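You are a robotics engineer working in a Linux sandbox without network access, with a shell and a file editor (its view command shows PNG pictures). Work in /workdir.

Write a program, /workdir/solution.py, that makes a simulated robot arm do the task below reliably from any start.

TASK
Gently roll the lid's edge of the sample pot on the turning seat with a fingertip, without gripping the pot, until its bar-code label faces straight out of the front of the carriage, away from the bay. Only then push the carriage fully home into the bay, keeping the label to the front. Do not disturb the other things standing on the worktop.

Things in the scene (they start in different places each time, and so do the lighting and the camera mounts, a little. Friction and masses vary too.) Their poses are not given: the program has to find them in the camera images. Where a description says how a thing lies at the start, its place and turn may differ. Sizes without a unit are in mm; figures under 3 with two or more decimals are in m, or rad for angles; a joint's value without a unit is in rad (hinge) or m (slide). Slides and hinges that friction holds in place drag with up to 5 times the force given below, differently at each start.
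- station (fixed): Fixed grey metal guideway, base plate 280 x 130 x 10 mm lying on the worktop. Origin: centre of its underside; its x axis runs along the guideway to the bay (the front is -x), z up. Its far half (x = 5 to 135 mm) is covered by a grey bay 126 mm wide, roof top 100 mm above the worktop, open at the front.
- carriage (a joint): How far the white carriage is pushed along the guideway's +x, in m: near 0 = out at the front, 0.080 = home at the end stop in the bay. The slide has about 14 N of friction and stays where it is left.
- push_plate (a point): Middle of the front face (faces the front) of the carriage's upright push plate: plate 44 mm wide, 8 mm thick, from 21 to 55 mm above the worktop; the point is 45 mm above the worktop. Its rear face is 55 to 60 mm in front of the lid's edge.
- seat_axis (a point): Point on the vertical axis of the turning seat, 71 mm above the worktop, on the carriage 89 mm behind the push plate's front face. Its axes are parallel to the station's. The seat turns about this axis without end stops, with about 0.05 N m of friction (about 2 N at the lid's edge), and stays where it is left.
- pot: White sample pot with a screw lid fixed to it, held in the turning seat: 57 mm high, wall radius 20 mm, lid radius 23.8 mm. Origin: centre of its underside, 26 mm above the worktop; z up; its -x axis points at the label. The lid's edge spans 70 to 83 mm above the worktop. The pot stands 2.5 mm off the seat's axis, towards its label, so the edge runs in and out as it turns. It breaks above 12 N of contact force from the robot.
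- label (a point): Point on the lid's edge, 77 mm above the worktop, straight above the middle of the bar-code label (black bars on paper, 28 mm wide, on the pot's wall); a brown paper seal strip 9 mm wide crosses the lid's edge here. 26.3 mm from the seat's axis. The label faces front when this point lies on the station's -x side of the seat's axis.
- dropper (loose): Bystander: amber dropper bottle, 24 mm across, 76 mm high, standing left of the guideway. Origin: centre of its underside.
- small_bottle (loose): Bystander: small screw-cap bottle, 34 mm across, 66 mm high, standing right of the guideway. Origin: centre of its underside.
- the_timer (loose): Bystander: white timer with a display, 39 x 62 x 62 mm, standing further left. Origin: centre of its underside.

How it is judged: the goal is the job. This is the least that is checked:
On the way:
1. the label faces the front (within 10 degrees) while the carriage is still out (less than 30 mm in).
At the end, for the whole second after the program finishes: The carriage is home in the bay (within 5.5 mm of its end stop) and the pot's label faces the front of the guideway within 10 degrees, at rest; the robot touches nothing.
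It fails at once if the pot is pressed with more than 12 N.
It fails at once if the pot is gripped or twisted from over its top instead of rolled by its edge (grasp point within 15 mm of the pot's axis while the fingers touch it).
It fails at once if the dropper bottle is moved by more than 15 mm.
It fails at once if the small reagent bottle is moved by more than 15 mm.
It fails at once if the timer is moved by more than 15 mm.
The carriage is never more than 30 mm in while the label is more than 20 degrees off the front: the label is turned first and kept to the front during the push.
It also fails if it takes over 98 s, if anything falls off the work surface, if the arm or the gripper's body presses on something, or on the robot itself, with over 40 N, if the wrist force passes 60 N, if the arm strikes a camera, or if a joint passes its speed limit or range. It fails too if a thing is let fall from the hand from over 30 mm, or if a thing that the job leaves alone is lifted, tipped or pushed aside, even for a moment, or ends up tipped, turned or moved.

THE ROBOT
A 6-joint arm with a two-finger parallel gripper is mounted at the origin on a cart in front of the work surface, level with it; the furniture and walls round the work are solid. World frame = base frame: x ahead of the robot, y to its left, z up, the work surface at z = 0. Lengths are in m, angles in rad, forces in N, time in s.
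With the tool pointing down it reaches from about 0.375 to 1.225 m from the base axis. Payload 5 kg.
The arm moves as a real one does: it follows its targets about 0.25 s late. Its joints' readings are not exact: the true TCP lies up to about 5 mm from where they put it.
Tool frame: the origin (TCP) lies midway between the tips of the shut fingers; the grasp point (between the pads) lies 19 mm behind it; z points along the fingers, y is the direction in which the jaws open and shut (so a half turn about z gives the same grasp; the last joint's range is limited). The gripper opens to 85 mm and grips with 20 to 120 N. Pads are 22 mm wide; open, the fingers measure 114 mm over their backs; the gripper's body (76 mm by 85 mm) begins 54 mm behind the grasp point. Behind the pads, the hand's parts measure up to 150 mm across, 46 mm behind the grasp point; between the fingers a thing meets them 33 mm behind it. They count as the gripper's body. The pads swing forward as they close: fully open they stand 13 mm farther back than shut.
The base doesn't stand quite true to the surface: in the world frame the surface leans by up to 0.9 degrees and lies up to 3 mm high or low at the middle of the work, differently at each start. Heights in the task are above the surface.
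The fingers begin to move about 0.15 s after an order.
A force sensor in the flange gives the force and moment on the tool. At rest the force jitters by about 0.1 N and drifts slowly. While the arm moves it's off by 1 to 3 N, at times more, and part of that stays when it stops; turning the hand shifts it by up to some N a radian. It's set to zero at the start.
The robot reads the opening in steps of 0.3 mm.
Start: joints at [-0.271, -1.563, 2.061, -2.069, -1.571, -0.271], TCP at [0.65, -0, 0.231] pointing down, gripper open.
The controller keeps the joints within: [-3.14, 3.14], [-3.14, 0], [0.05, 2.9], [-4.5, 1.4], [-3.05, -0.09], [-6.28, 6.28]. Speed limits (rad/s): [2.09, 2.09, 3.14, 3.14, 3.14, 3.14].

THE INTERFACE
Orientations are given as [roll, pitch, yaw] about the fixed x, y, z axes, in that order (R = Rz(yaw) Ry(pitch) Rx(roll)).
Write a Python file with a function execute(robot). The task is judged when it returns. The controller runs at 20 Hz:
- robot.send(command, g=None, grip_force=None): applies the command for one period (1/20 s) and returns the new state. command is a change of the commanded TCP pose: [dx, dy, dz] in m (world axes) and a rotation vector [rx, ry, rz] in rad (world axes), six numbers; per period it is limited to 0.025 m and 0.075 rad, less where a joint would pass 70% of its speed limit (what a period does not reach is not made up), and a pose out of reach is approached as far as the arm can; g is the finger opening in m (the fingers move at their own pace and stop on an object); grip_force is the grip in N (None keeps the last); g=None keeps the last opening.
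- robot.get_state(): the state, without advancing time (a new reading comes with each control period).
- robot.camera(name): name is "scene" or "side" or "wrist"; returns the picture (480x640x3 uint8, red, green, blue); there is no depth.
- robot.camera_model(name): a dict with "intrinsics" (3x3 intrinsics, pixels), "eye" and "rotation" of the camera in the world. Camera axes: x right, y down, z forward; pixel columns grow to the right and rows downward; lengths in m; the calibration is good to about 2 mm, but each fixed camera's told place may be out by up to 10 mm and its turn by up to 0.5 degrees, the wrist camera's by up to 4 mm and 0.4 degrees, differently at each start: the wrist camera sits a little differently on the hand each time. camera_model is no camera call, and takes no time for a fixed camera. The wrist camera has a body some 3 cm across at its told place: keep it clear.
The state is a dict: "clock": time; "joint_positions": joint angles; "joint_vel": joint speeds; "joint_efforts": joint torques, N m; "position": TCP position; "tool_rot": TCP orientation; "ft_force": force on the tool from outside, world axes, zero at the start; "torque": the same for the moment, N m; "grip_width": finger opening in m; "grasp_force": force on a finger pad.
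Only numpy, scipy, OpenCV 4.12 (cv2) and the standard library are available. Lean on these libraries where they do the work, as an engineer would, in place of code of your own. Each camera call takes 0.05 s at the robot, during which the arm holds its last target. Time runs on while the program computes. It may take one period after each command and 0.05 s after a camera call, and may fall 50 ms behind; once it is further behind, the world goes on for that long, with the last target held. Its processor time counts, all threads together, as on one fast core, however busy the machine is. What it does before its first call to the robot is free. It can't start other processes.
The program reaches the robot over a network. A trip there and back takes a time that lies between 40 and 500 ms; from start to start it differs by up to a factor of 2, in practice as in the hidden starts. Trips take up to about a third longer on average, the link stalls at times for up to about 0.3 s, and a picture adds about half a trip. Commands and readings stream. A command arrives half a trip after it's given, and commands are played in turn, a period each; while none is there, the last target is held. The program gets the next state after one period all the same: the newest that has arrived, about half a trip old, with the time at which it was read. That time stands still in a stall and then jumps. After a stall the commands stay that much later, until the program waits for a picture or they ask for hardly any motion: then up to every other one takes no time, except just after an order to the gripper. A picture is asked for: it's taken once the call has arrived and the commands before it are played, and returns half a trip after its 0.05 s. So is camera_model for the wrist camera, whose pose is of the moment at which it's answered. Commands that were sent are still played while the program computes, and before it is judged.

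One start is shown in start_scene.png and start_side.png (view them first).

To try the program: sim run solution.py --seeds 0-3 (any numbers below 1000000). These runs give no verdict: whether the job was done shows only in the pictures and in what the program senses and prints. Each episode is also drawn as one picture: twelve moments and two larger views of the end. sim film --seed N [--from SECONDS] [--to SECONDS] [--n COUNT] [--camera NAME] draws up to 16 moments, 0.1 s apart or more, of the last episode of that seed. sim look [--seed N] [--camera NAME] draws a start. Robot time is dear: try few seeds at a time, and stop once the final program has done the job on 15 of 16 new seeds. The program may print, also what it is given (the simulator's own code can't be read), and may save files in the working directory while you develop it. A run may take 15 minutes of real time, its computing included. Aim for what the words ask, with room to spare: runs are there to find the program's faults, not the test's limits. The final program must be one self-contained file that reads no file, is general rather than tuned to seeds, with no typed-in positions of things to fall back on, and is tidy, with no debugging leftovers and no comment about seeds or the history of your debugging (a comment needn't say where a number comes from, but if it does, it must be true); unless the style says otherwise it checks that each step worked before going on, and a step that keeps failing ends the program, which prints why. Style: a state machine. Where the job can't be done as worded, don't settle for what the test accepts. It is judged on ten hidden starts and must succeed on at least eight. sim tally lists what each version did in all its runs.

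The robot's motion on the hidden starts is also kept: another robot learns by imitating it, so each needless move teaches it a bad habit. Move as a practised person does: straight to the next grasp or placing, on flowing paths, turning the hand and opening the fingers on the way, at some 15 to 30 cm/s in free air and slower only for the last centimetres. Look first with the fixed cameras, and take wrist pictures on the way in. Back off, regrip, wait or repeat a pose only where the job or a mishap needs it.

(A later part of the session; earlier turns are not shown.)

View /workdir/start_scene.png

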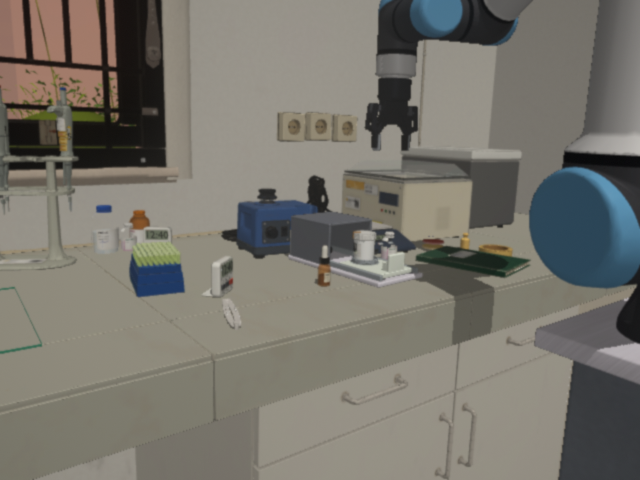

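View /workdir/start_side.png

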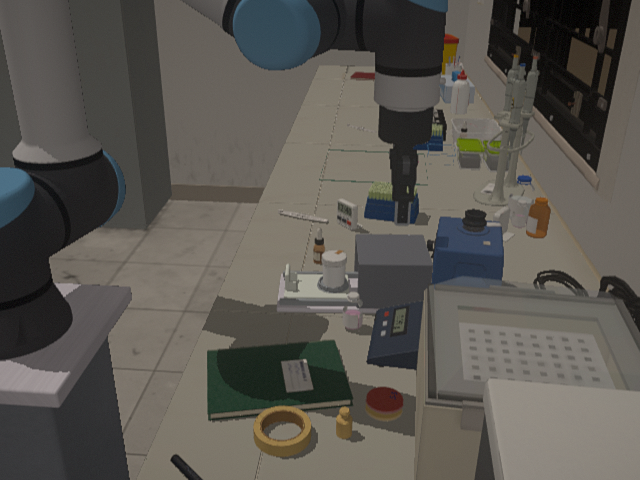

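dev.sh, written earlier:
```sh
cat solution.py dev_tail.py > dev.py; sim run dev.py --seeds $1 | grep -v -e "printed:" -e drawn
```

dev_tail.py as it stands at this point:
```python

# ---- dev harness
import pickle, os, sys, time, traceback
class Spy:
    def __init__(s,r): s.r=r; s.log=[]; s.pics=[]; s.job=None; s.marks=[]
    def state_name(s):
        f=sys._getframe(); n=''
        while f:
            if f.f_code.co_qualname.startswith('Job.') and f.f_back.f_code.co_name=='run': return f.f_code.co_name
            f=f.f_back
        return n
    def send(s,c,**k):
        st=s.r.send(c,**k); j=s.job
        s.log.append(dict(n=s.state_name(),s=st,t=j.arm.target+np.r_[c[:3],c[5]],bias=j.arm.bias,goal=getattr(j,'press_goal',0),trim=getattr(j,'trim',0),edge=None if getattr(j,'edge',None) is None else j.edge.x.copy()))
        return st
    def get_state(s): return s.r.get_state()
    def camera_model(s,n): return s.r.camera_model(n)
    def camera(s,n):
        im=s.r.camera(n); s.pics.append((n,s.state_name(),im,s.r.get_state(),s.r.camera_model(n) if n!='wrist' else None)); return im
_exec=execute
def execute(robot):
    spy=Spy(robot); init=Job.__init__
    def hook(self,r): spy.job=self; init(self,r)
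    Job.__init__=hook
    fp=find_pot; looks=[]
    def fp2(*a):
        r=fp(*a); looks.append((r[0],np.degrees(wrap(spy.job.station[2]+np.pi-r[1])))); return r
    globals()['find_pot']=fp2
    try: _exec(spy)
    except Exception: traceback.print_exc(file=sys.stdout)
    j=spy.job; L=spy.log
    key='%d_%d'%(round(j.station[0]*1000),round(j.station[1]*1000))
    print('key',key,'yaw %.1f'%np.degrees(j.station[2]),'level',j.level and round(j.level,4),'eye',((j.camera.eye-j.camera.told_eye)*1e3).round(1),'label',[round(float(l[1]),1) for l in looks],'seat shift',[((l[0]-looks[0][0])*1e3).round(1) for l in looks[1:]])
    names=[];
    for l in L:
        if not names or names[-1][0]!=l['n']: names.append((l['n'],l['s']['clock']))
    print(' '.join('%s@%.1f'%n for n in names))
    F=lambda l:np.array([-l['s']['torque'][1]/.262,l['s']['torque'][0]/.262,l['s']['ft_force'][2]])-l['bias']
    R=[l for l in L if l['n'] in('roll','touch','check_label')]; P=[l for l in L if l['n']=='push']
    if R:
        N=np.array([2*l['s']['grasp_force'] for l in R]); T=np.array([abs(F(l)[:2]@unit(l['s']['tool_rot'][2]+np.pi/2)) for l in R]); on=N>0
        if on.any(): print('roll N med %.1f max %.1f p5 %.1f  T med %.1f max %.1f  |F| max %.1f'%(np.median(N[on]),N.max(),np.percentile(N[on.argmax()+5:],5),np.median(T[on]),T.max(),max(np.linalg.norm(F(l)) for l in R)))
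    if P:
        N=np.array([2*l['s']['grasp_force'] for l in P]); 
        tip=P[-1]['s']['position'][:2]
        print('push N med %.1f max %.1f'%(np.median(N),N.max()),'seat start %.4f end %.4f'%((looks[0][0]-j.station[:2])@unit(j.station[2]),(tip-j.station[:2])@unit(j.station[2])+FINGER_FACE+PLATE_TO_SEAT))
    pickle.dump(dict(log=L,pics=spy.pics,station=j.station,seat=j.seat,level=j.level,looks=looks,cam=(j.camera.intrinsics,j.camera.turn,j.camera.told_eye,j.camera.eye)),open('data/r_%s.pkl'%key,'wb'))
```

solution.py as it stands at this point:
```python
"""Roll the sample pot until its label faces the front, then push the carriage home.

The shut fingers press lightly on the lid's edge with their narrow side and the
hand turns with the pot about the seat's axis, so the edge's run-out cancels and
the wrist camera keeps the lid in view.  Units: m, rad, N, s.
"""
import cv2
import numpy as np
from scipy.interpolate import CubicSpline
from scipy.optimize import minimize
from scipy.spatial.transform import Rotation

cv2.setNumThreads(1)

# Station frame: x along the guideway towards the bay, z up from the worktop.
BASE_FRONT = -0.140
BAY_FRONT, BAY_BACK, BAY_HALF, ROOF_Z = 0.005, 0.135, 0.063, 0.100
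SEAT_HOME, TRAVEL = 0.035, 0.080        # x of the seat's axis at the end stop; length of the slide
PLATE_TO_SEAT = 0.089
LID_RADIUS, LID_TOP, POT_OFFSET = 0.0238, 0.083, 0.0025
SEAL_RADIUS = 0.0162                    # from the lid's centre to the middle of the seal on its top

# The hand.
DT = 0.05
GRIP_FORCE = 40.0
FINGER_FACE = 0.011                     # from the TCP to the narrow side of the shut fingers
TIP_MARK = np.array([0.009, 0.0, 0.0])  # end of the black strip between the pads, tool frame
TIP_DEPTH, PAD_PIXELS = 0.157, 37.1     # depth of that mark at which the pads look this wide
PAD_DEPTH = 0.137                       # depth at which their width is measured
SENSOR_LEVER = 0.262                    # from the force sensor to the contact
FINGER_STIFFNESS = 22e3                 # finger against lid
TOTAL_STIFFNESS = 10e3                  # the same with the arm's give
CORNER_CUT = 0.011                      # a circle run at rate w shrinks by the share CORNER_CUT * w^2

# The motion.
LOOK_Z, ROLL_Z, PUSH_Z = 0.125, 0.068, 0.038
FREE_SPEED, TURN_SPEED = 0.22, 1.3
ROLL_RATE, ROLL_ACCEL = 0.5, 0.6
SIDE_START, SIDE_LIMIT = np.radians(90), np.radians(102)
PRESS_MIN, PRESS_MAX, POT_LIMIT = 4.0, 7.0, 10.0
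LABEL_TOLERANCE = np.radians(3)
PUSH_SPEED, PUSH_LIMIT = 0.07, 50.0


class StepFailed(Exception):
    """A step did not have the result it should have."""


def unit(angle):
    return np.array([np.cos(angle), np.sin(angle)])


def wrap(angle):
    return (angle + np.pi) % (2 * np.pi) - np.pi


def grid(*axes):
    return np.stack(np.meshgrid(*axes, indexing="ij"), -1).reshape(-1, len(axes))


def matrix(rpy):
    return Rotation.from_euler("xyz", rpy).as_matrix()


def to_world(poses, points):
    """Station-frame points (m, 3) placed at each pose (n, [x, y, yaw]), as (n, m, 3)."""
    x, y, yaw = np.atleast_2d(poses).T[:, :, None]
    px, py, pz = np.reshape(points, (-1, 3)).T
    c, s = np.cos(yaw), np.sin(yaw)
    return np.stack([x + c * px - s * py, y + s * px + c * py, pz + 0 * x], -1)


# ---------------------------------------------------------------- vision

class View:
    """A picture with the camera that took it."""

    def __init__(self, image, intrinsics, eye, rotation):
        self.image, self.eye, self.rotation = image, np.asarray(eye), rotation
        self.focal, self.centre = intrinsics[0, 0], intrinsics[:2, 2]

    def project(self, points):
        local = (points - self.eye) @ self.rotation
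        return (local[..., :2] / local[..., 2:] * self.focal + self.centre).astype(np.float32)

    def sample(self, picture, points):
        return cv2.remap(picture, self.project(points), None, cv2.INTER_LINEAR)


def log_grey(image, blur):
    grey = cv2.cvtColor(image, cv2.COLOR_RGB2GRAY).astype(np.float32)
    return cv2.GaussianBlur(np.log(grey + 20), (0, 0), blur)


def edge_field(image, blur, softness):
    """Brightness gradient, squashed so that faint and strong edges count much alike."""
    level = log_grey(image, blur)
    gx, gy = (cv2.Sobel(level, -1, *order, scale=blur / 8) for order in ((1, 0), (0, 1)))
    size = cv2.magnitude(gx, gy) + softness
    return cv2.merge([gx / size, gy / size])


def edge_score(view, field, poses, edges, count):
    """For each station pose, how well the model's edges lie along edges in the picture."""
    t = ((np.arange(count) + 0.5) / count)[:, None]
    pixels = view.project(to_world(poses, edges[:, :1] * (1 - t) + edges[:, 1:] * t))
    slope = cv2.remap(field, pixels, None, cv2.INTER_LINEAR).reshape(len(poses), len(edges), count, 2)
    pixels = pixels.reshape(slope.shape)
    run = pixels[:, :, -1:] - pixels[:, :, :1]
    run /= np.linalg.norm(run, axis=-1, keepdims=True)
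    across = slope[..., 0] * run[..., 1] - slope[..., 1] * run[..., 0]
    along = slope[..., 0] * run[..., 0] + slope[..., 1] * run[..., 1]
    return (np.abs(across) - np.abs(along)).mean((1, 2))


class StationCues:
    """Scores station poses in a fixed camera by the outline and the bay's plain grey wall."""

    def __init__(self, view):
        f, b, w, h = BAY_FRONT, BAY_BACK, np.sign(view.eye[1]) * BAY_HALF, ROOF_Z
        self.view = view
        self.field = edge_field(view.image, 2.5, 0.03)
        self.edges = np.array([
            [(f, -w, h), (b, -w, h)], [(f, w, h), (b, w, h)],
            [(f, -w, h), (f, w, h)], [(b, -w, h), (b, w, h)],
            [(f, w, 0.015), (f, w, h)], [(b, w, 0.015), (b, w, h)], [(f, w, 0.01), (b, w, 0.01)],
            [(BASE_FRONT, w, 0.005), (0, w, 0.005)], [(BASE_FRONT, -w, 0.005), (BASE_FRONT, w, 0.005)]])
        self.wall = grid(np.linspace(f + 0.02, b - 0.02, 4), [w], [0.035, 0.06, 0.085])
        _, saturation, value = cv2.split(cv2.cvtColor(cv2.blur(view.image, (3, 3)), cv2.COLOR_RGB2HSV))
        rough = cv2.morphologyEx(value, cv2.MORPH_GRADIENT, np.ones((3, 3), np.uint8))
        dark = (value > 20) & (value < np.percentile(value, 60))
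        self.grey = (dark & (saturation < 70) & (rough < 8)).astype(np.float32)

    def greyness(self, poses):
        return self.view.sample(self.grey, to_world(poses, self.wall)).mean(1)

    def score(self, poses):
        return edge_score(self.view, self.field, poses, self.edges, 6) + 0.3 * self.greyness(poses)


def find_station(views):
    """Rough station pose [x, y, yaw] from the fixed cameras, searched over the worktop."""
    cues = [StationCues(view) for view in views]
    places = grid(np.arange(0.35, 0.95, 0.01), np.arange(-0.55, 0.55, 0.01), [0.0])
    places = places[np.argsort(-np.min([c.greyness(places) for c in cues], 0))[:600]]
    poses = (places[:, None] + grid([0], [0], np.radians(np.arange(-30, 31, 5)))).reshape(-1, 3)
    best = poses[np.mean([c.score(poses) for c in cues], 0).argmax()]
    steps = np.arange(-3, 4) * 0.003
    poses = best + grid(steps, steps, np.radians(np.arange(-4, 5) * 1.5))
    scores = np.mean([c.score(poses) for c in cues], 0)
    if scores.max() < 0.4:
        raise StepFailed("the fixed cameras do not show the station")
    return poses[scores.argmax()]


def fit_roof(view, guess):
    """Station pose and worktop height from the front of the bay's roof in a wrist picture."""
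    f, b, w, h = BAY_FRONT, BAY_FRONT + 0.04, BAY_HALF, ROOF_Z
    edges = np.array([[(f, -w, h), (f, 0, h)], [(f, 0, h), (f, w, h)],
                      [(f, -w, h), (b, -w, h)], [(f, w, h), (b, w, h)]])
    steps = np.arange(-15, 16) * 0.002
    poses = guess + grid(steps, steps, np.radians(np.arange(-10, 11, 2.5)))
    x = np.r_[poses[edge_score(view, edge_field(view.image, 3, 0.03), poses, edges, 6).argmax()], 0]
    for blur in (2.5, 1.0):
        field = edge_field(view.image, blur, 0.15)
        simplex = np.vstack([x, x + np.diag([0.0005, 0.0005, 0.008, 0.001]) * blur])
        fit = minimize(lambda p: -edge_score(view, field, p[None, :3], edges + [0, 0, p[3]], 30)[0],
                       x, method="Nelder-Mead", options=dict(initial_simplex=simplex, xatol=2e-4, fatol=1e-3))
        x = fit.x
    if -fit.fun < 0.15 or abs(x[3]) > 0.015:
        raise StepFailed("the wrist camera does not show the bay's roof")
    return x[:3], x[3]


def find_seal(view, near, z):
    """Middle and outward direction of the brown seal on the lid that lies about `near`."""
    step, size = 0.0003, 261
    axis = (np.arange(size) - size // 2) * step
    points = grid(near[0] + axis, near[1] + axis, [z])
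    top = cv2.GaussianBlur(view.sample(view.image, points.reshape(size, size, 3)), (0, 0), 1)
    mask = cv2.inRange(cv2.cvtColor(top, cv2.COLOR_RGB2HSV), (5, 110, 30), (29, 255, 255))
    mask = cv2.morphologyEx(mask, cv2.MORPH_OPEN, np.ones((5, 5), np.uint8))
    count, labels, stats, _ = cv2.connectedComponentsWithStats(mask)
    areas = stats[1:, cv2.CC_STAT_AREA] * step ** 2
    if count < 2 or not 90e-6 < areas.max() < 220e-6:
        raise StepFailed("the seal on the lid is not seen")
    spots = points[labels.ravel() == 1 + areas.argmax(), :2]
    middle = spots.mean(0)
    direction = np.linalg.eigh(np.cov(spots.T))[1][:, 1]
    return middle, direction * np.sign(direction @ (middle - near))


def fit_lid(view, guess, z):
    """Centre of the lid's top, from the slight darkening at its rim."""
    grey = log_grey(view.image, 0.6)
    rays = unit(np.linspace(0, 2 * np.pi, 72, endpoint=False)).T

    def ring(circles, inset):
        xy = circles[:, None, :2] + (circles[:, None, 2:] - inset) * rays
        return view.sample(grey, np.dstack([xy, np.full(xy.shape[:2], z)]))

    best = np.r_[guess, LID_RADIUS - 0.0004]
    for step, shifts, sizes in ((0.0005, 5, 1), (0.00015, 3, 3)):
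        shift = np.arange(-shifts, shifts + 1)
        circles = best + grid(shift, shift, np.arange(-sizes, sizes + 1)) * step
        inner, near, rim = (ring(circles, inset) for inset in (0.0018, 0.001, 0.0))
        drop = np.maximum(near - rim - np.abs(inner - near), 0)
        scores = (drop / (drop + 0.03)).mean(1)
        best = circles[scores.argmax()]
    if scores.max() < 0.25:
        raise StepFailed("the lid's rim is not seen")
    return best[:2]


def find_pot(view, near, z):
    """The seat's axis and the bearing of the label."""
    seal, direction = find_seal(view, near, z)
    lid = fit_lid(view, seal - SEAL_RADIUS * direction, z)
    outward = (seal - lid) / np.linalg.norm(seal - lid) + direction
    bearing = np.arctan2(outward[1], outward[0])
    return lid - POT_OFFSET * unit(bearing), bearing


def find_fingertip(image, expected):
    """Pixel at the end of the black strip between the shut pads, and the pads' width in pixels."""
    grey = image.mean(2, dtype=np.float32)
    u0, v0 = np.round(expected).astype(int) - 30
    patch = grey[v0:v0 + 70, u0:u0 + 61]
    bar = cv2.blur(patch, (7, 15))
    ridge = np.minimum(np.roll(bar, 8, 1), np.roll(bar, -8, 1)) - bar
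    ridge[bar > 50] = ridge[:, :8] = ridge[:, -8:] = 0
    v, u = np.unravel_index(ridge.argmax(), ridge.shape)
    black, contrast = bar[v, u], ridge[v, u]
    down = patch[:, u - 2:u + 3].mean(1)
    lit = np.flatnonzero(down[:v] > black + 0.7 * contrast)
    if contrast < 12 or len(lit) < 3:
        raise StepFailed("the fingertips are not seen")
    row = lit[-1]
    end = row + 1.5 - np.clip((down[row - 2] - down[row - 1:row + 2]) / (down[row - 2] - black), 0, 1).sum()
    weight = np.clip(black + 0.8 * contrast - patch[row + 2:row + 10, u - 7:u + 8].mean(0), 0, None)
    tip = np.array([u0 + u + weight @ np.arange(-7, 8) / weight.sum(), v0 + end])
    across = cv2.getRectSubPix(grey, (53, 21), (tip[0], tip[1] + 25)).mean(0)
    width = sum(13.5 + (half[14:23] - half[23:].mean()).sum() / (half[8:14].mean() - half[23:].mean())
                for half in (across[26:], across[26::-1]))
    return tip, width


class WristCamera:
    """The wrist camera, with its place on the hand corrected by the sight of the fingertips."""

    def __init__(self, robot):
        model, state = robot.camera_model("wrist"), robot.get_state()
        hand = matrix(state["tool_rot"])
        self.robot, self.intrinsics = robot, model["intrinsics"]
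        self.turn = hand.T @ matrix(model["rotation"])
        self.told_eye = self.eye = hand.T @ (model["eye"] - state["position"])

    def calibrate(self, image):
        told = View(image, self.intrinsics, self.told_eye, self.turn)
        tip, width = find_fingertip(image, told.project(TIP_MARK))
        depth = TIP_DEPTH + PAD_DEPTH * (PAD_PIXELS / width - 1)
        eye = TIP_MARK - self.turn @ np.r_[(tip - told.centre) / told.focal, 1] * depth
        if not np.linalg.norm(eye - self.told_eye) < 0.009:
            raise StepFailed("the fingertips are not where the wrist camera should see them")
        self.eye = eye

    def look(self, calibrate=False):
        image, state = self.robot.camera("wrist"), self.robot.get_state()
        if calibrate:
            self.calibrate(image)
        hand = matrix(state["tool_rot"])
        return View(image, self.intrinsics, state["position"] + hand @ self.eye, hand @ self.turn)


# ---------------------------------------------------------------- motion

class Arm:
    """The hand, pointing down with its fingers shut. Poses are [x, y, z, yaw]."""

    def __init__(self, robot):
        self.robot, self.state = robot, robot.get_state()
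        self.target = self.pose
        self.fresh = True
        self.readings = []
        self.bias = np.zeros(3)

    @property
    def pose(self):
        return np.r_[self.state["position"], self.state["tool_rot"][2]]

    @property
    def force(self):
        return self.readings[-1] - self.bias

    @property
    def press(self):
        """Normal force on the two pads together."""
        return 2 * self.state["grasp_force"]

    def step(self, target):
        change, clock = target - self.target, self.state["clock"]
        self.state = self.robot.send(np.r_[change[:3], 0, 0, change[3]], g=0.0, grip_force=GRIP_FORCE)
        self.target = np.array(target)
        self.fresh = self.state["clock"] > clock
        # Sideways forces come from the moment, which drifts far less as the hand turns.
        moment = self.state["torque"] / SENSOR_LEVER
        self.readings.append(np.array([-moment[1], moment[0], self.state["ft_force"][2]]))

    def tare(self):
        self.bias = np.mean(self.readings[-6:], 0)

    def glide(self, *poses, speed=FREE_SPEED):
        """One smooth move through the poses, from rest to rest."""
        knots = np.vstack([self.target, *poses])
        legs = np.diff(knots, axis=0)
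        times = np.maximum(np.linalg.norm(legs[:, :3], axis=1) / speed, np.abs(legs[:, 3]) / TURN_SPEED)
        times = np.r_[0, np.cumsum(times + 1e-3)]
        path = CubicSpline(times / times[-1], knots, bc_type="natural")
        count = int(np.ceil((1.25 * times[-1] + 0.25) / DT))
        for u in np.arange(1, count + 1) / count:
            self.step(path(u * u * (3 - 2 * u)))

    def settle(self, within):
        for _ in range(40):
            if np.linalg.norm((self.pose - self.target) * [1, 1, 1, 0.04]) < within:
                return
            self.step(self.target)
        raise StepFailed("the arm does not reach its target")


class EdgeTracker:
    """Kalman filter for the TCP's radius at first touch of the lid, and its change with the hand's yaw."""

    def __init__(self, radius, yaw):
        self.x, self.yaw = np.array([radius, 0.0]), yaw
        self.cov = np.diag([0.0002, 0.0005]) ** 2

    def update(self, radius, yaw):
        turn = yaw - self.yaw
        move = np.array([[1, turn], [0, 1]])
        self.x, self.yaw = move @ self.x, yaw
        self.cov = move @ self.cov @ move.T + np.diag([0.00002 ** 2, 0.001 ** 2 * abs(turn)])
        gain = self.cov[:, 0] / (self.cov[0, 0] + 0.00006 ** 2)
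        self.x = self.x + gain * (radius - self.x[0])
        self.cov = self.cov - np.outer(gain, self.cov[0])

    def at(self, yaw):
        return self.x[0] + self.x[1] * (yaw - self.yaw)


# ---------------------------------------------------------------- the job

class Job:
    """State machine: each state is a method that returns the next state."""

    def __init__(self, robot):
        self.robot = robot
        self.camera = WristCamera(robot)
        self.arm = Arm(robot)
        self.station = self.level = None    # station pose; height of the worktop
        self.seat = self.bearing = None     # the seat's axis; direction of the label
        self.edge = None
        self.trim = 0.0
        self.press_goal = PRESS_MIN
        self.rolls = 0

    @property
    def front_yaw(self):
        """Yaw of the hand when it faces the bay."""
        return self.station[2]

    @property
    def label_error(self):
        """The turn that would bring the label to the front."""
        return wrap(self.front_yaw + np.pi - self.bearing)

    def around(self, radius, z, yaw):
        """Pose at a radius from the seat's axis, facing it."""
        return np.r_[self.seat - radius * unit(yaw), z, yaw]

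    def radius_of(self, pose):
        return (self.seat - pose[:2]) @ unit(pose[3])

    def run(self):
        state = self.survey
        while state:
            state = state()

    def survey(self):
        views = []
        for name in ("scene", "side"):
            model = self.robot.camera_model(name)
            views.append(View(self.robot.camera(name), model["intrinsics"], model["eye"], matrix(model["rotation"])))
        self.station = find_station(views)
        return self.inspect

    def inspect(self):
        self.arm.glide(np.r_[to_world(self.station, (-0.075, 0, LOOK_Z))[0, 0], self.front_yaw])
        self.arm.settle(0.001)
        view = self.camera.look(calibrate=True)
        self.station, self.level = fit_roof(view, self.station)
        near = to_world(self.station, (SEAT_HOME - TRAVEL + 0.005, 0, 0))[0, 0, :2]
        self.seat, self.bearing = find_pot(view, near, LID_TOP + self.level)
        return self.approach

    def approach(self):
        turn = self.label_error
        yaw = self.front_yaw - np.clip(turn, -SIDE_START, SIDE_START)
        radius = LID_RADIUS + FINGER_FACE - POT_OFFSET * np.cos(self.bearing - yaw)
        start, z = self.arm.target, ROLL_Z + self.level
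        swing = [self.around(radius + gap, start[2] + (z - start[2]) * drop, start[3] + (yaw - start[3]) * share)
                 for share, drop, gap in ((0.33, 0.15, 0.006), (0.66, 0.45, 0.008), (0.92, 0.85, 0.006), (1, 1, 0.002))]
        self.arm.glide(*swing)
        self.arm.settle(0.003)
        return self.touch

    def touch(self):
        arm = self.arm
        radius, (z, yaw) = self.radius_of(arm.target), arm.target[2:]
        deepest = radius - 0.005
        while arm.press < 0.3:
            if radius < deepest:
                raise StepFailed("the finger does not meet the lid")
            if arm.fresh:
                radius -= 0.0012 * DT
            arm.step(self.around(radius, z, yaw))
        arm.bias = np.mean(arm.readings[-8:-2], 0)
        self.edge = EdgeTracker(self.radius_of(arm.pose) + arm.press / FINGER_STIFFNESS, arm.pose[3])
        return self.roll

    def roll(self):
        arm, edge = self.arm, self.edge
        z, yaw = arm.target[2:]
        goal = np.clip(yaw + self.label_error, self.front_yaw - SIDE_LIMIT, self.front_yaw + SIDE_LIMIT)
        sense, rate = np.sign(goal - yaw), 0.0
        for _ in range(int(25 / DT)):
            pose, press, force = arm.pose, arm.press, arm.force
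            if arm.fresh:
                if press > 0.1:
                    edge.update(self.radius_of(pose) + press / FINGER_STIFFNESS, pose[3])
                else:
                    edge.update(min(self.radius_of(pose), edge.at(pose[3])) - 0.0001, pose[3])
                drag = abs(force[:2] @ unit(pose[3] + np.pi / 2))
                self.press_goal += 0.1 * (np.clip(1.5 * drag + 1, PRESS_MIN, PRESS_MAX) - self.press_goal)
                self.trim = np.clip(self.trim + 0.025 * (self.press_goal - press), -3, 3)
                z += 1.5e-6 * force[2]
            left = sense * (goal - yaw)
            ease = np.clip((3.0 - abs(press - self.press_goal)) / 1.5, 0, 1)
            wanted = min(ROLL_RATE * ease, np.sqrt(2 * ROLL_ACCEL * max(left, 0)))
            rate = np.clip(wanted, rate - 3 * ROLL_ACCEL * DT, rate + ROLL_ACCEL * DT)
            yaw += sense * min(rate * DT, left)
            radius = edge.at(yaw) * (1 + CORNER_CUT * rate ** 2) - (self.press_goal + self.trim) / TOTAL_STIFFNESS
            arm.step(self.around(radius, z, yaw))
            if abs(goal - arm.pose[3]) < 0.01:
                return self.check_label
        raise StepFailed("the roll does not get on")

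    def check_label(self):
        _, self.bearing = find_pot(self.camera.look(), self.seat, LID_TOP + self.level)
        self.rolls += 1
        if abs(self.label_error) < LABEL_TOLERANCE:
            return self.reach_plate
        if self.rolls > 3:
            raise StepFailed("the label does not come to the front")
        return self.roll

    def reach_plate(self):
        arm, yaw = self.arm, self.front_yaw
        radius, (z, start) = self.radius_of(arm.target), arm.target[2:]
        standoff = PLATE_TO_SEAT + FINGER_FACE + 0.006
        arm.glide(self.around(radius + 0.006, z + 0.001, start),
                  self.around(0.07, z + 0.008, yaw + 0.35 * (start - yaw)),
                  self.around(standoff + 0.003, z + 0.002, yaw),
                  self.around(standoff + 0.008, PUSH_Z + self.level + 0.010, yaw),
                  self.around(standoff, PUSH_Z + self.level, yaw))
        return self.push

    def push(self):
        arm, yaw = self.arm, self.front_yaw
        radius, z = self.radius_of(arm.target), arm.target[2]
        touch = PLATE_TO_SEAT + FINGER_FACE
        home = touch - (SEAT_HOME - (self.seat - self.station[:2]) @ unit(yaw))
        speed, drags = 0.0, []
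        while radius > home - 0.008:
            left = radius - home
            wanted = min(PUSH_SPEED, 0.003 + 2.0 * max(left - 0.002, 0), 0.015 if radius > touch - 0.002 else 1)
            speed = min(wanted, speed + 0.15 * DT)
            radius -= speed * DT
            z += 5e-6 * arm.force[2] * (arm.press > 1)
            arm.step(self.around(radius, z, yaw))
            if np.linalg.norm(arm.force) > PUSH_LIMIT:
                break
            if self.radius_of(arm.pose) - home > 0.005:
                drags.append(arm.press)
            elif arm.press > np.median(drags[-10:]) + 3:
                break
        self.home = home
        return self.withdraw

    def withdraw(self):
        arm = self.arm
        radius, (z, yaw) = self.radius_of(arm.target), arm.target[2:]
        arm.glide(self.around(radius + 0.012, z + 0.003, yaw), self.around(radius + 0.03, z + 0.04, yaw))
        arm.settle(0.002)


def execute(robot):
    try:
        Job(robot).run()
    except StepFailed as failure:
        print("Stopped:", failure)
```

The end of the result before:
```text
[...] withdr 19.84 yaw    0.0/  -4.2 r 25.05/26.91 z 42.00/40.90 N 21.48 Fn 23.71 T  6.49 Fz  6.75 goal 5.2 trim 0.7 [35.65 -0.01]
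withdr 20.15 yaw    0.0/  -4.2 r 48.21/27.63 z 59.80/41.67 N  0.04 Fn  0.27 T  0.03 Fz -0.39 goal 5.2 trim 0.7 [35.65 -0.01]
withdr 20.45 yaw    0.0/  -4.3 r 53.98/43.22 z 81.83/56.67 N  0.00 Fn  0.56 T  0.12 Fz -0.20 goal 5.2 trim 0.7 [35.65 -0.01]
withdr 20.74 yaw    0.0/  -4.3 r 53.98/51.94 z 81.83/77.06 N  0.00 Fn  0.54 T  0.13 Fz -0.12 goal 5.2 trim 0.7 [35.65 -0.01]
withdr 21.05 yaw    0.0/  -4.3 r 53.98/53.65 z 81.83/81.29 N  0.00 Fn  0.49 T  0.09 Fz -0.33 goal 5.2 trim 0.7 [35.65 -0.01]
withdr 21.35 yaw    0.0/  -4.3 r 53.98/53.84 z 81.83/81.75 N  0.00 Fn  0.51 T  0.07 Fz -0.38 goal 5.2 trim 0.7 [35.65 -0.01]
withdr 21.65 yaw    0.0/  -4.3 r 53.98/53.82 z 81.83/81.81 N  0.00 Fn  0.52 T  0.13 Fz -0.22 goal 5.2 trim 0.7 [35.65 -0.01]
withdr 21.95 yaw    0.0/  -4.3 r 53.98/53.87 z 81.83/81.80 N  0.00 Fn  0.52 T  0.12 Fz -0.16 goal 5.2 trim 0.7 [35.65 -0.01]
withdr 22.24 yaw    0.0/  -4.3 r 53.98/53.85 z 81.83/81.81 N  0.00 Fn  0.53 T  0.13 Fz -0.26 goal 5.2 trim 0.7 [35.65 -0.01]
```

```bash
cd /workdir; cat > t7.py <<'E'
import pickle,glob,numpy as np
from scipy.optimize import least_squares
from scipy.signal import lfilter
np.set_printoptions(precision=3,suppress=True,linewidth=200)
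u=lambda a:np.array([np.cos(a),np.sin(a)])
def sim(cmd,t,d,t1,t2):
    h=.005;c=np.repeat(cmd,10,0)-cmd[0]
    for tau in(t1,t2):
        a=np.exp(-h/abs(tau));c=lfilter([1-a],[1,-a],c,axis=0)
    tt=np.arange(len(c))*h
    return np.stack([np.interp(t-d,tt,c[:,k]) for k in range(c.shape[1])],1)+cmd[0]
A=[];B=[];Z=[];AZ=[]
for f in sorted(glob.glob('data/r_*')):
    d=pickle.load(open(f,'rb'));L=[l for l in d['log'] if l['n']=='inspect']
    cmd=np.array([l['t'][:3] for l in L]);act=np.array([l['s']['position'] for l in L]);t=np.array([l['s']['clock'] for l in L]);t-=t[0]
    r=least_squares(lambda p:(sim(cmd,t,*p)-act).ravel(),[.05,.13,.06]);print(f,r.x,np.std(r.fun)*1e3)
    L=[l for l in d['log'] if l['n'] in('touch','roll')]
    t=np.array([l['s']['clock'] for l in L]);t-=t[0]
    cmd=np.array([l['t'] for l in L]);act=np.array([np.r_[l['s']['position'],l['s']['tool_rot'][2]] for l in L])
    # align on yaw
    ya=act[:,3];yc=cmd[:,3];w=np.gradient(ya)/.05
    sg=np.sign(yc[-1]-yc[0])
    for i,l in enumerate(L):
        if l['n']!='roll' or abs(ya[i]-yc[0])<.03 or abs(ya[i]-yc[-1])<.01: continue
        j=np.argmin(abs(yc-ya[i]));s=l['s'];F=np.array([-s['torque'][1]/.262,s['torque'][0]/.262,s['ft_force'][2]])-l['bias']
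        rc=(d['seat']-cmd[j,:2])@u(yc[j]);ra=(d['seat']-act[i,:2])@u(ya[i])
        er=act[i,:2]/np.linalg.norm(act[i,:2]);et=np.array([-er[1],er[0]]);n=-u(ya[i])
        ww=(ya[min(i+3,len(L)-1)]-ya[i-3])/(t[min(i+3,len(L)-1)]-t[i-3])
        A.append([(F[:2]@er)*(n@er),(F[:2]@et)*(n@et),F[2]*(n@er),ww**2*36]);B.append((ra-rc)*1e3)
        AZ.append([F[:2]@er,F[:2]@et,F[2],1]);Z.append((act[i,2]-cmd[j,2])*1e3)
for a,b in((A,B),(AZ,Z)):
    x=np.linalg.lstsq(a,b,rcond=None)[0];print(x,np.std(np.array(a)@x-b))
E
python3 t7.py
```

```text
data/r_528_202.pkl [0.098 0.111 0.111] 0.2817922360906925
data/r_540_259.pkl [0.063 0.144 0.086] 0.3541129930952239
data/r_562_357.pkl [0.055 0.145 0.092] 0.3790361096478283
data/r_577_150.pkl [0.083 0.111 0.111] 0.2258774122699464
data/r_590_209.pkl [0.097 0.126 0.126] 0.48543234081041164
[ 0.104  0.055  0.095 -0.01 ] 0.07351174443606232
[ 0.063 -0.02   0.056  0.013] 0.03198390838096237
```

```bash
cd /workdir; python3 - <<'E'
s=open('solution.py').read()
a=s.index('# The hand.'); b=s.index('class StepFailed')
s=s[:a]+'''# The hand.
DT = 0.05
GRIP_FORCE = 40.0
FINGER_FACE = 0.011                     # from the TCP to the narrow side of the shut fingers
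TIP_MARK = np.array([0.009, 0.0, 0.0])  # end of the black strip between the pads, tool frame
TIP_DEPTH, PAD_PIXELS = 0.157, 37.1     # depth of that mark at which the pads look this wide
PAD_DEPTH = 0.137                       # depth at which their width is measured
SENSOR_LEVER = 0.262                    # from the force sensor to the fingertip's contact
CORNER_CUT = 0.012                      # the arm's lag shrinks a circle run at rate w by CORNER_CUT * w^2

# Give under load, m/N: of the finger's contact, and of the arm (away from the base, sideways, up).
CONTACT_GIVE, SHEAR_GIVE = 45e-6, 20e-6
ARM_GIVE = np.array([[104, 0, 68], [0, 55, 0], [68, 0, 56]]) * 1e-6

# The motion.
LOOK_Z, ROLL_Z, PUSH_Z = 0.125, 0.068, 0.039    # fingertip heights
FREE_SPEED, TURN_SPEED, TOUCH_SPEED = 0.28, 1.35, 0.0013
ROLL_RATE, ROLL_ACCEL = 0.5, 0.6
SIDE_START, SIDE_LIMIT = np.radians(90), np.radians(102)    # how far round the pot the finger goes
PRESS_MIN, PRESS_MAX, POT_LIMIT = 4.0, 7.0, 10.5
ROLL_TOLERANCE, PUSH_TOLERANCE = np.radians(3), np.radians(6)   # label off the front
PUSH_SPEED, PUSH_ACCEL, PUSH_LIMIT = 0.08, 0.15, 50.0
MAX_TRIES = 3


'''+s[b:]
a=s.index('# ---------------------------------------------------------------- motion')
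s=s[:a]+'''# ---------------------------------------------------------------- motion

class Arm:
    """The hand, pointing down with its fingers shut. Poses are [x, y, z, yaw]."""

    def __init__(self, robot):
        self.robot, self.state = robot, robot.get_state()
        self.target = self.pose
        self.fresh = True               # False while the link stalls
        self.readings = deque(maxlen=8)
        self.bias = np.zeros(3)

    @property
    def pose(self):
        return np.r_[self.state["position"], self.state["tool_rot"][2]]

    @property
    def force(self):
        """Force on the fingertip, world axes."""
        return self.readings[-1] - self.bias

    @property
    def press(self):
        """Normal force on the two pads together."""
        return 2 * self.state["grasp_force"]

    def give(self, force):
        """How far a force on the fingertip bends the arm away from its target."""
        axes = matrix([0, 0, np.arctan2(self.target[1], self.target[0])])
        return axes @ ARM_GIVE @ axes.T @ force

    def step(self, target):
        change, clock = target - self.target, self.state["clock"]
        self.state = self.robot.send(np.r_[change[:3], 0, 0, change[3]], g=0.0, grip_force=GRIP_FORCE)
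        self.target = np.array(target)
        self.fresh = self.state["clock"] > clock
        # Level forces are taken from the moment, which drifts far less as the hand turns.
        moment = self.state["torque"] / SENSOR_LEVER
        self.readings.append(np.array([-moment[1], moment[0], self.state["ft_force"][2]]))

    def tare(self):
        self.bias = np.median(self.readings, 0)

    def glide(self, *poses):
        """One smooth move through the poses, from rest to rest."""
        def durations(path):
            legs = np.diff(path, axis=0)
            return np.maximum(np.linalg.norm(legs[:, :3], axis=1) / FREE_SPEED, np.abs(legs[:, 3]) / TURN_SPEED)

        def sampled(count):
            u = np.linspace(0, 1, count + 1)
            return spline(u * u * (3 - 2 * u))

        knots = np.vstack([self.target, *poses])
        times = np.r_[0, np.cumsum(durations(knots) + 1e-3)]
        spline = CubicSpline(times / times[-1], knots, bc_type="natural")
        duration = np.hypot(100 * durations(sampled(100)).max(), 0.5)
        for pose in sampled(int(np.ceil(duration / DT)))[1:]:
            self.step(pose)

    def settle(self, within):
        for _ in range(40):
            if np.linalg.norm((self.pose - self.target) * [1, 1, 1, 0.04]) < within:
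                return
            self.step(self.target)
        raise StepFailed("the arm does not reach its target")


class Tracker:
    """Kalman filter for a length that changes slowly with the hand's yaw."""

    def __init__(self, length, yaw):
        self.x, self.yaw = np.array([length, 0.0]), yaw
        self.cov = np.diag([0.0002, 0.0005]) ** 2

    def update(self, length, yaw):
        turn = yaw - self.yaw
        move = np.array([[1, turn], [0, 1]])
        self.x, self.yaw = move @ self.x, yaw
        self.cov = move @ self.cov @ move.T + np.diag([0.00002 ** 2, 0.001 ** 2 * abs(turn)])
        gain = self.cov[:, 0] / (self.cov[0, 0] + 0.00006 ** 2)
        self.x = self.x + gain * (length - self.x[0])
        self.cov = self.cov - np.outer(gain, self.cov[0])

    def at(self, yaw):
        return self.x[0] + self.x[1] * (yaw - self.yaw)


class EdgeContact:
    """Keeps the fingertip on the lid's edge, pressing just hard enough not to slip."""

    def __init__(self, arm, seat):
        self.arm, self.seat = arm, seat
        self.edge = Tracker(self.felt_edge(), arm.pose[3])      # TCP radius at a bare touch
        self.height = Tracker(arm.pose[2], arm.pose[3])         # TCP height with no vertical rub
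        self.drag = self.trim = 0.0

    @property
    def wanted_press(self):
        return np.clip(1.4 * abs(self.drag) + 1, PRESS_MIN, PRESS_MAX)

    def felt_edge(self):
        pose = self.arm.pose
        return (self.seat - pose[:2]) @ unit(pose[3]) + self.arm.press * CONTACT_GIVE

    def sense(self):
        arm = self.arm
        z, yaw = arm.pose[2:]
        if arm.press > 0.1:
            self.edge.update(self.felt_edge(), yaw)
            self.height.update(z + arm.force[2] * SHEAR_GIVE, yaw)
        else:
            self.edge.update(min(self.felt_edge(), self.edge.at(yaw)) - 0.0001, yaw)
        self.drag += 0.15 * (arm.force[:2] @ unit(yaw + np.pi / 2) - self.drag)
        self.trim = np.clip(self.trim + 0.02 * (self.wanted_press - arm.press), -2, 2)

    def target(self, yaw, rate):
        """The pose to command at this yaw and turning rate."""
        press = self.wanted_press + self.trim
        bend = self.arm.give(np.r_[self.drag * unit(yaw + np.pi / 2) - press * unit(yaw), 0])
        radius = self.edge.at(yaw) * (1 + CORNER_CUT * rate ** 2) - press * CONTACT_GIVE + bend[:2] @ unit(yaw)
        return np.r_[self.seat - radius * unit(yaw), self.height.at(yaw) - bend[2], yaw]


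# ---------------------------------------------------------------- the job

class Job:
    """State machine: each state is a method that returns the next state or raises StepFailed."""

    def __init__(self, robot):
        self.robot = robot
        self.camera = WristCamera(robot)
        self.arm = Arm(robot)
        self.station = self.level = None    # the station's pose; height of the worktop
        self.seat = self.bearing = None     # the seat's axis; direction of the label
        self.contact = None
        self.corrections = 0
        self.failures = Counter()

    def run(self):
        recovery = {self.survey: self.survey, self.inspect: self.inspect,
                    self.approach: self.lift_clear, self.touch: self.lift_clear,
                    self.roll: self.lift_clear, self.check_label: self.lift_clear,
                    self.reach_plate: self.lift_clear, self.push: self.back_off}
        state = self.survey
        while state:
            try:
                state = state()
            except StepFailed as failure:
                self.failures[state] += 1
                if state not in recovery or self.failures[state] >= MAX_TRIES:
                    print(f"Giving up at '{state.__name__}': {failure}")
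                    self.let_go()
                    return
                print(f"Trying again after '{state.__name__}': {failure}")
                state = recovery[state]

    @property
    def front_yaw(self):
        """Yaw of the hand when it faces the bay."""
        return self.station[2]

    @property
    def label_error(self):
        """The turn that would bring the label to the front."""
        return wrap(self.front_yaw + np.pi - self.bearing)

    def around(self, radius, z, yaw):
        """Pose at a radius from where the seat's axis was found, facing it."""
        return np.r_[self.seat - radius * unit(yaw), z, yaw]

    def radius_of(self, pose):
        return (self.seat - pose[:2]) @ unit(pose[3])

    def let_go(self):
        """Draw the fingertip straight back from whatever it presses on."""
        if self.arm.press > 0:
            self.arm.glide(self.arm.target - np.r_[0.01 * unit(self.arm.target[3]), 0, 0])

    def survey(self):
        """Find the station with the fixed cameras."""
        views = []
        for name in ("scene", "side"):
            model, image = self.robot.camera_model(name), self.robot.camera(name)
            views.append(View(image, model["intrinsics"], model["eye"], matrix(model["rotation"])))
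        self.station = find_station(views)
        return self.inspect

    def inspect(self):
        """Come in over the pot and measure it. A further try looks from a little higher and farther back."""
        shift = 0.012 * self.failures[self.inspect]
        self.arm.glide(np.r_[to_world(self.station, (-0.075 - shift, 0, LOOK_Z + shift))[0, 0], self.front_yaw])
        self.arm.settle(0.0015)
        view = self.camera.look(calibrate=True)
        station, level = fit_roof(view, self.station)
        near = to_world(station, (SEAT_HOME - TRAVEL + 0.005, 0, 0))[0, 0, :2]
        seat, bearing = find_pot(view, near, LID_TOP + level)
        if abs((seat - station[:2]) @ unit(station[2] + np.pi / 2)) > 0.002:
            raise StepFailed("the pot is not seen on the guideway's centre line")
        self.station, self.level, self.seat, self.bearing = station, level, seat, bearing
        return self.approach if abs(self.label_error) > ROLL_TOLERANCE else self.reach_plate

    def approach(self):
        """Swing down beside the lid, far enough round to do the whole turn in one stroke."""
        start, z = self.arm.target, ROLL_Z + self.level
        yaw = self.front_yaw - np.clip(self.label_error, -SIDE_START, SIDE_START)
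        radius = LID_RADIUS + FINGER_FACE - POT_OFFSET * np.cos(self.bearing - yaw)
        swing = ((0.33, 0.15, 0.006), (0.66, 0.45, 0.008), (0.92, 0.85, 0.005), (1, 1, 0.0015))
        self.arm.glide(*[self.around(radius + gap, start[2] + (z - start[2]) * drop, start[3] + (yaw - start[3]) * turn)
                         for turn, drop, gap in swing])
        self.arm.settle(0.004)
        return self.touch

    def touch(self):
        """Close the last gap until the pads feel the lid."""
        arm = self.arm
        radius, (z, yaw) = self.radius_of(arm.target), arm.target[2:]
        deepest = radius - 0.005
        while arm.press < 0.2:
            if radius < deepest:
                raise StepFailed("the finger does not meet the lid")
            arm.tare()
            if arm.fresh:
                radius -= TOUCH_SPEED * DT
            arm.step(self.around(radius, z, yaw))
        self.contact, self.corrections = EdgeContact(arm, self.seat), 0
        return self.roll

    def roll(self):
        """Carry the lid's edge round by the label's error, easing off while the pressure is wrong."""
        arm, contact = self.arm, self.contact
        yaw, rate = arm.target[3], 0.0
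        goal = np.clip(yaw + self.label_error, self.front_yaw - SIDE_LIMIT, self.front_yaw + SIDE_LIMIT)
        for _ in range(int(18 / DT)):
            if np.linalg.norm(arm.force) > POT_LIMIT:
                raise StepFailed("the pot is pressed too hard")
            if arm.fresh:
                contact.sense()
            left = abs(goal - yaw)
            ease = np.clip((3.0 - abs(arm.press - contact.wanted_press)) / 1.5, 0, 1)
            wanted = min(ROLL_RATE * ease, np.sqrt(2 * ROLL_ACCEL * left))
            rate = np.clip(wanted, rate - 3 * ROLL_ACCEL * DT, rate + ROLL_ACCEL * DT)
            yaw += np.clip(goal - yaw, -rate * DT, rate * DT)
            arm.step(contact.target(yaw, rate))
            if abs(goal - arm.pose[3]) < 0.015:
                return self.check_label
        raise StepFailed("the finger gets no steady hold on the lid's edge")

    def check_label(self):
        """Look at the seal with the finger still on the lid, and roll on if the lid has slipped."""
        _, self.bearing = find_pot(self.camera.look(), self.seat, LID_TOP + self.level)
        if abs(self.label_error) < ROLL_TOLERANCE:
            return self.reach_plate
        if abs(self.arm.target[3] + self.label_error - self.front_yaw) > SIDE_LIMIT + ROLL_TOLERANCE / 2:
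            raise StepFailed("the lid has slipped too much for one stroke")
        self.corrections += 1
        if self.corrections > MAX_TRIES:
            raise StepFailed("the label does not come to the front")
        return self.roll

    def reach_plate(self):
        """Leave the lid, pass over the push plate, come down before it and make sure of the label."""
        arm, yaw = self.arm, self.front_yaw
        radius, (z, start) = self.radius_of(arm.target), arm.target[2:]
        standoff, low = PLATE_TO_SEAT + FINGER_FACE + 0.005, PUSH_Z + self.level
        arm.glide(self.around(radius + 0.006, z + 0.001, start),
                  self.around(0.07, z + 0.008, yaw + 0.4 * (start - yaw)),
                  self.around(standoff + 0.004, z + 0.002, yaw + 0.1 * (start - yaw)),
                  self.around(standoff + 0.009, low + 0.010, yaw),
                  self.around(standoff, low, yaw))
        arm.settle(0.012)
        _, direction = find_seal(self.camera.look(), self.seat, LID_TOP + self.level)
        self.bearing = np.arctan2(direction[1], direction[0])
        if abs(self.label_error) > PUSH_TOLERANCE:
            raise StepFailed("the label is no longer at the front")
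        return self.push

    def push(self):
        """Push the carriage along the guideway, slowly at both ends, until its end stop is felt."""
        arm, yaw = self.arm, self.front_yaw
        radius, z = self.radius_of(arm.target), arm.target[2]
        home = PLATE_TO_SEAT + FINGER_FACE - SEAT_HOME + (self.seat - self.station[:2]) @ unit(yaw)
        give = CONTACT_GIVE + arm.give(np.r_[unit(yaw), 0])[:2] @ unit(yaw)
        speed, drags = 0.0, deque([0.0], maxlen=9)
        while True:
            drag = np.median(drags)
            short = self.radius_of(arm.pose) + arm.press * CONTACT_GIVE - home
            if short > 0.003:
                drags.append(arm.press)
            elif arm.press > drag + 3:
                return self.withdraw
            headroom = PUSH_LIMIT - np.linalg.norm(arm.force)
            if headroom < 0:
                raise StepFailed("the carriage sticks")
            left = radius - (home - drag * give)
            if left < -0.007:
                raise StepFailed("the end stop is not felt")
            cruise = PUSH_SPEED if arm.press > 1 else 0.015
            brake = 0.003 + np.sqrt(2 * 0.5 * PUSH_ACCEL * max(left - 0.002, 0))
            speed = min(cruise * min(headroom / 20, 1), brake, speed + PUSH_ACCEL * DT)
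            radius -= speed * DT
            if arm.fresh and arm.press > 1:
                z += 4e-6 * arm.force[2]    # follow the plate's height, so that the pads do not rub
            arm.step(self.around(radius, z, yaw))

    def withdraw(self):
        """Take the hand off the plate."""
        arm = self.arm
        radius, (z, yaw) = self.radius_of(arm.target), arm.target[2:]
        arm.glide(self.around(radius + 0.012, z + 0.003, yaw), self.around(radius + 0.035, z + 0.04, yaw))
        arm.settle(0.002)
        if arm.press > 0:
            raise StepFailed("the fingers still touch something")
        print(f"Done: carriage at its end stop, label {abs(np.degrees(self.label_error)):.1f} degrees off the front.")
        return None

    def lift_clear(self):
        """Recovery: leave the pot and rise, to measure it afresh."""
        self.let_go()
        x, y, _, yaw = self.arm.target
        self.arm.glide([x, y, LOOK_Z, yaw])
        return self.inspect

    def back_off(self):
        """Recovery: take the load off the plate, to push afresh."""
        self.let_go()
        return self.push


def execute(robot):
    Job(robot).run()
'''
s=s.replace("import cv2\nimport numpy","from collections import Counter, deque\n\nimport cv2\nimport numpy")
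s=s.replace("np.sqrt(2 * 0.5 * PUSH_ACCEL","np.sqrt(PUSH_ACCEL")
open('solution.py','w').write(s)
t=open('dev_tail.py').read()
t=t.replace("goal=getattr(j,'press_goal',0),trim=getattr(j,'trim',0),edge=None if getattr(j,'edge',None) is None else j.edge.x.copy()","goal=j.contact.wanted_press if j.contact else 0,trim=j.contact.trim if j.contact else 0,edge=np.r_[j.contact.edge.x,j.contact.height.x] if j.contact else None")
t=t.replace("    j=spy.job; L=spy.log","    j=spy.job; L=spy.log; spy.camera('wrist')")
open('dev_tail.py','w').write(t)
E
mkdir -p old; mv data/r_* old/; bash dev.sh 1,4,5,7
```

```text
seed 1: ran (22.62 s, 0.1 s of it while the program computed)
  peaks (forces smoothed over 0.04 s; joint_speed as a share of its limit): {'wrist_N': 58.12, 'joint_speed': 0.42}
    Trying again after 'push': the carriage sticks
    Done: carriage at its end stop, label 2.1 degrees off the front.
    key 562_357 yaw 10.9 level 0.0012 eye [ 2.4  2.  -0.2] label [-161.5, 3.0] seat shift [array([-1.1, -0.5])]
    inspect@0.5 approach@3.3 touch@5.4 roll@6.9 reach_plate@13.7 push@16.0 back_off@18.7 push@19.3 withdraw@20.1
    roll N med 4.3 max 6.2 p5 3.3  T med 2.9 max 3.0  |F| max 7.4
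    push N med 14.2 max 42.0 seat start -0.0425 end 0.0327
seed 4: ran (20.85 s, 0.1 s of it while the program computed)
  peaks (forces smoothed over 0.04 s; joint_speed as a share of its limit): {'wrist_N': 35.83, 'joint_speed': 0.41}
    Done: carriage at its end stop, label 1.5 degrees off the front.
    key 591_209 yaw -11.3 level 0.0037 eye [-0.4 -1.  -3.1] label [-151.6, -0.7] seat shift [array([-0.1, -0.1])]
    inspect@0.6 approach@3.0 touch@5.3 roll@6.8 reach_plate@13.3 push@15.4 withdraw@18.2
    roll N med 4.1 max 5.5 p5 3.6  T med 2.6 max 2.9  |F| max 6.7
    push N med 14.3 max 21.3 seat start -0.0390 end 0.0339
seed 5: ran (22.72 s, 0.07 s of it while the program computed)
  peaks (forces smoothed over 0.04 s; joint_speed as a share of its limit): {'wrist_N': 28.95, 'joint_speed': 0.41}
    Done: carriage at its end stop, label 2.1 degrees off the front.
    key 586_251 yaw 4.3 level -0.0012 eye [-3.1 -2.2 -0.6] label [-179.9, 0.5] seat shift [array([ 0.3, -0.2])]
    inspect@0.7 approach@3.1 touch@5.2 roll@6.8 reach_plate@14.3 push@17.2 withdraw@20.2
    roll N med 5.2 max 7.7 p5 3.4  T med 3.1 max 4.0  |F| max 9.6
    push N med 14.3 max 18.8 seat start -0.0453 end 0.0352
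seed 7: ran (18.23 s, 0.11 s of it while the program computed)
  peaks (forces smoothed over 0.04 s; joint_speed as a share of its limit): {'wrist_N': 29.95, 'joint_speed': 0.41}
    Done: carriage at its end stop, label 0.4 degrees off the front.
    key 496_223 yaw -7.1 level 0.0008 eye [0.3 0.3 1.5] label [90.0, 1.6] seat shift [array([ 0.3, -0.2])]
    inspect@0.5 approach@3.2 touch@5.3 roll@6.7 reach_plate@10.9 push@12.3 withdraw@15.7
    roll N med 4.0 max 4.9 p5 3.6  T med 2.2 max 2.3  |F| max 5.8
    push N med 14.3 max 19.6 seat start -0.0408 end 0.0362
4 run
```

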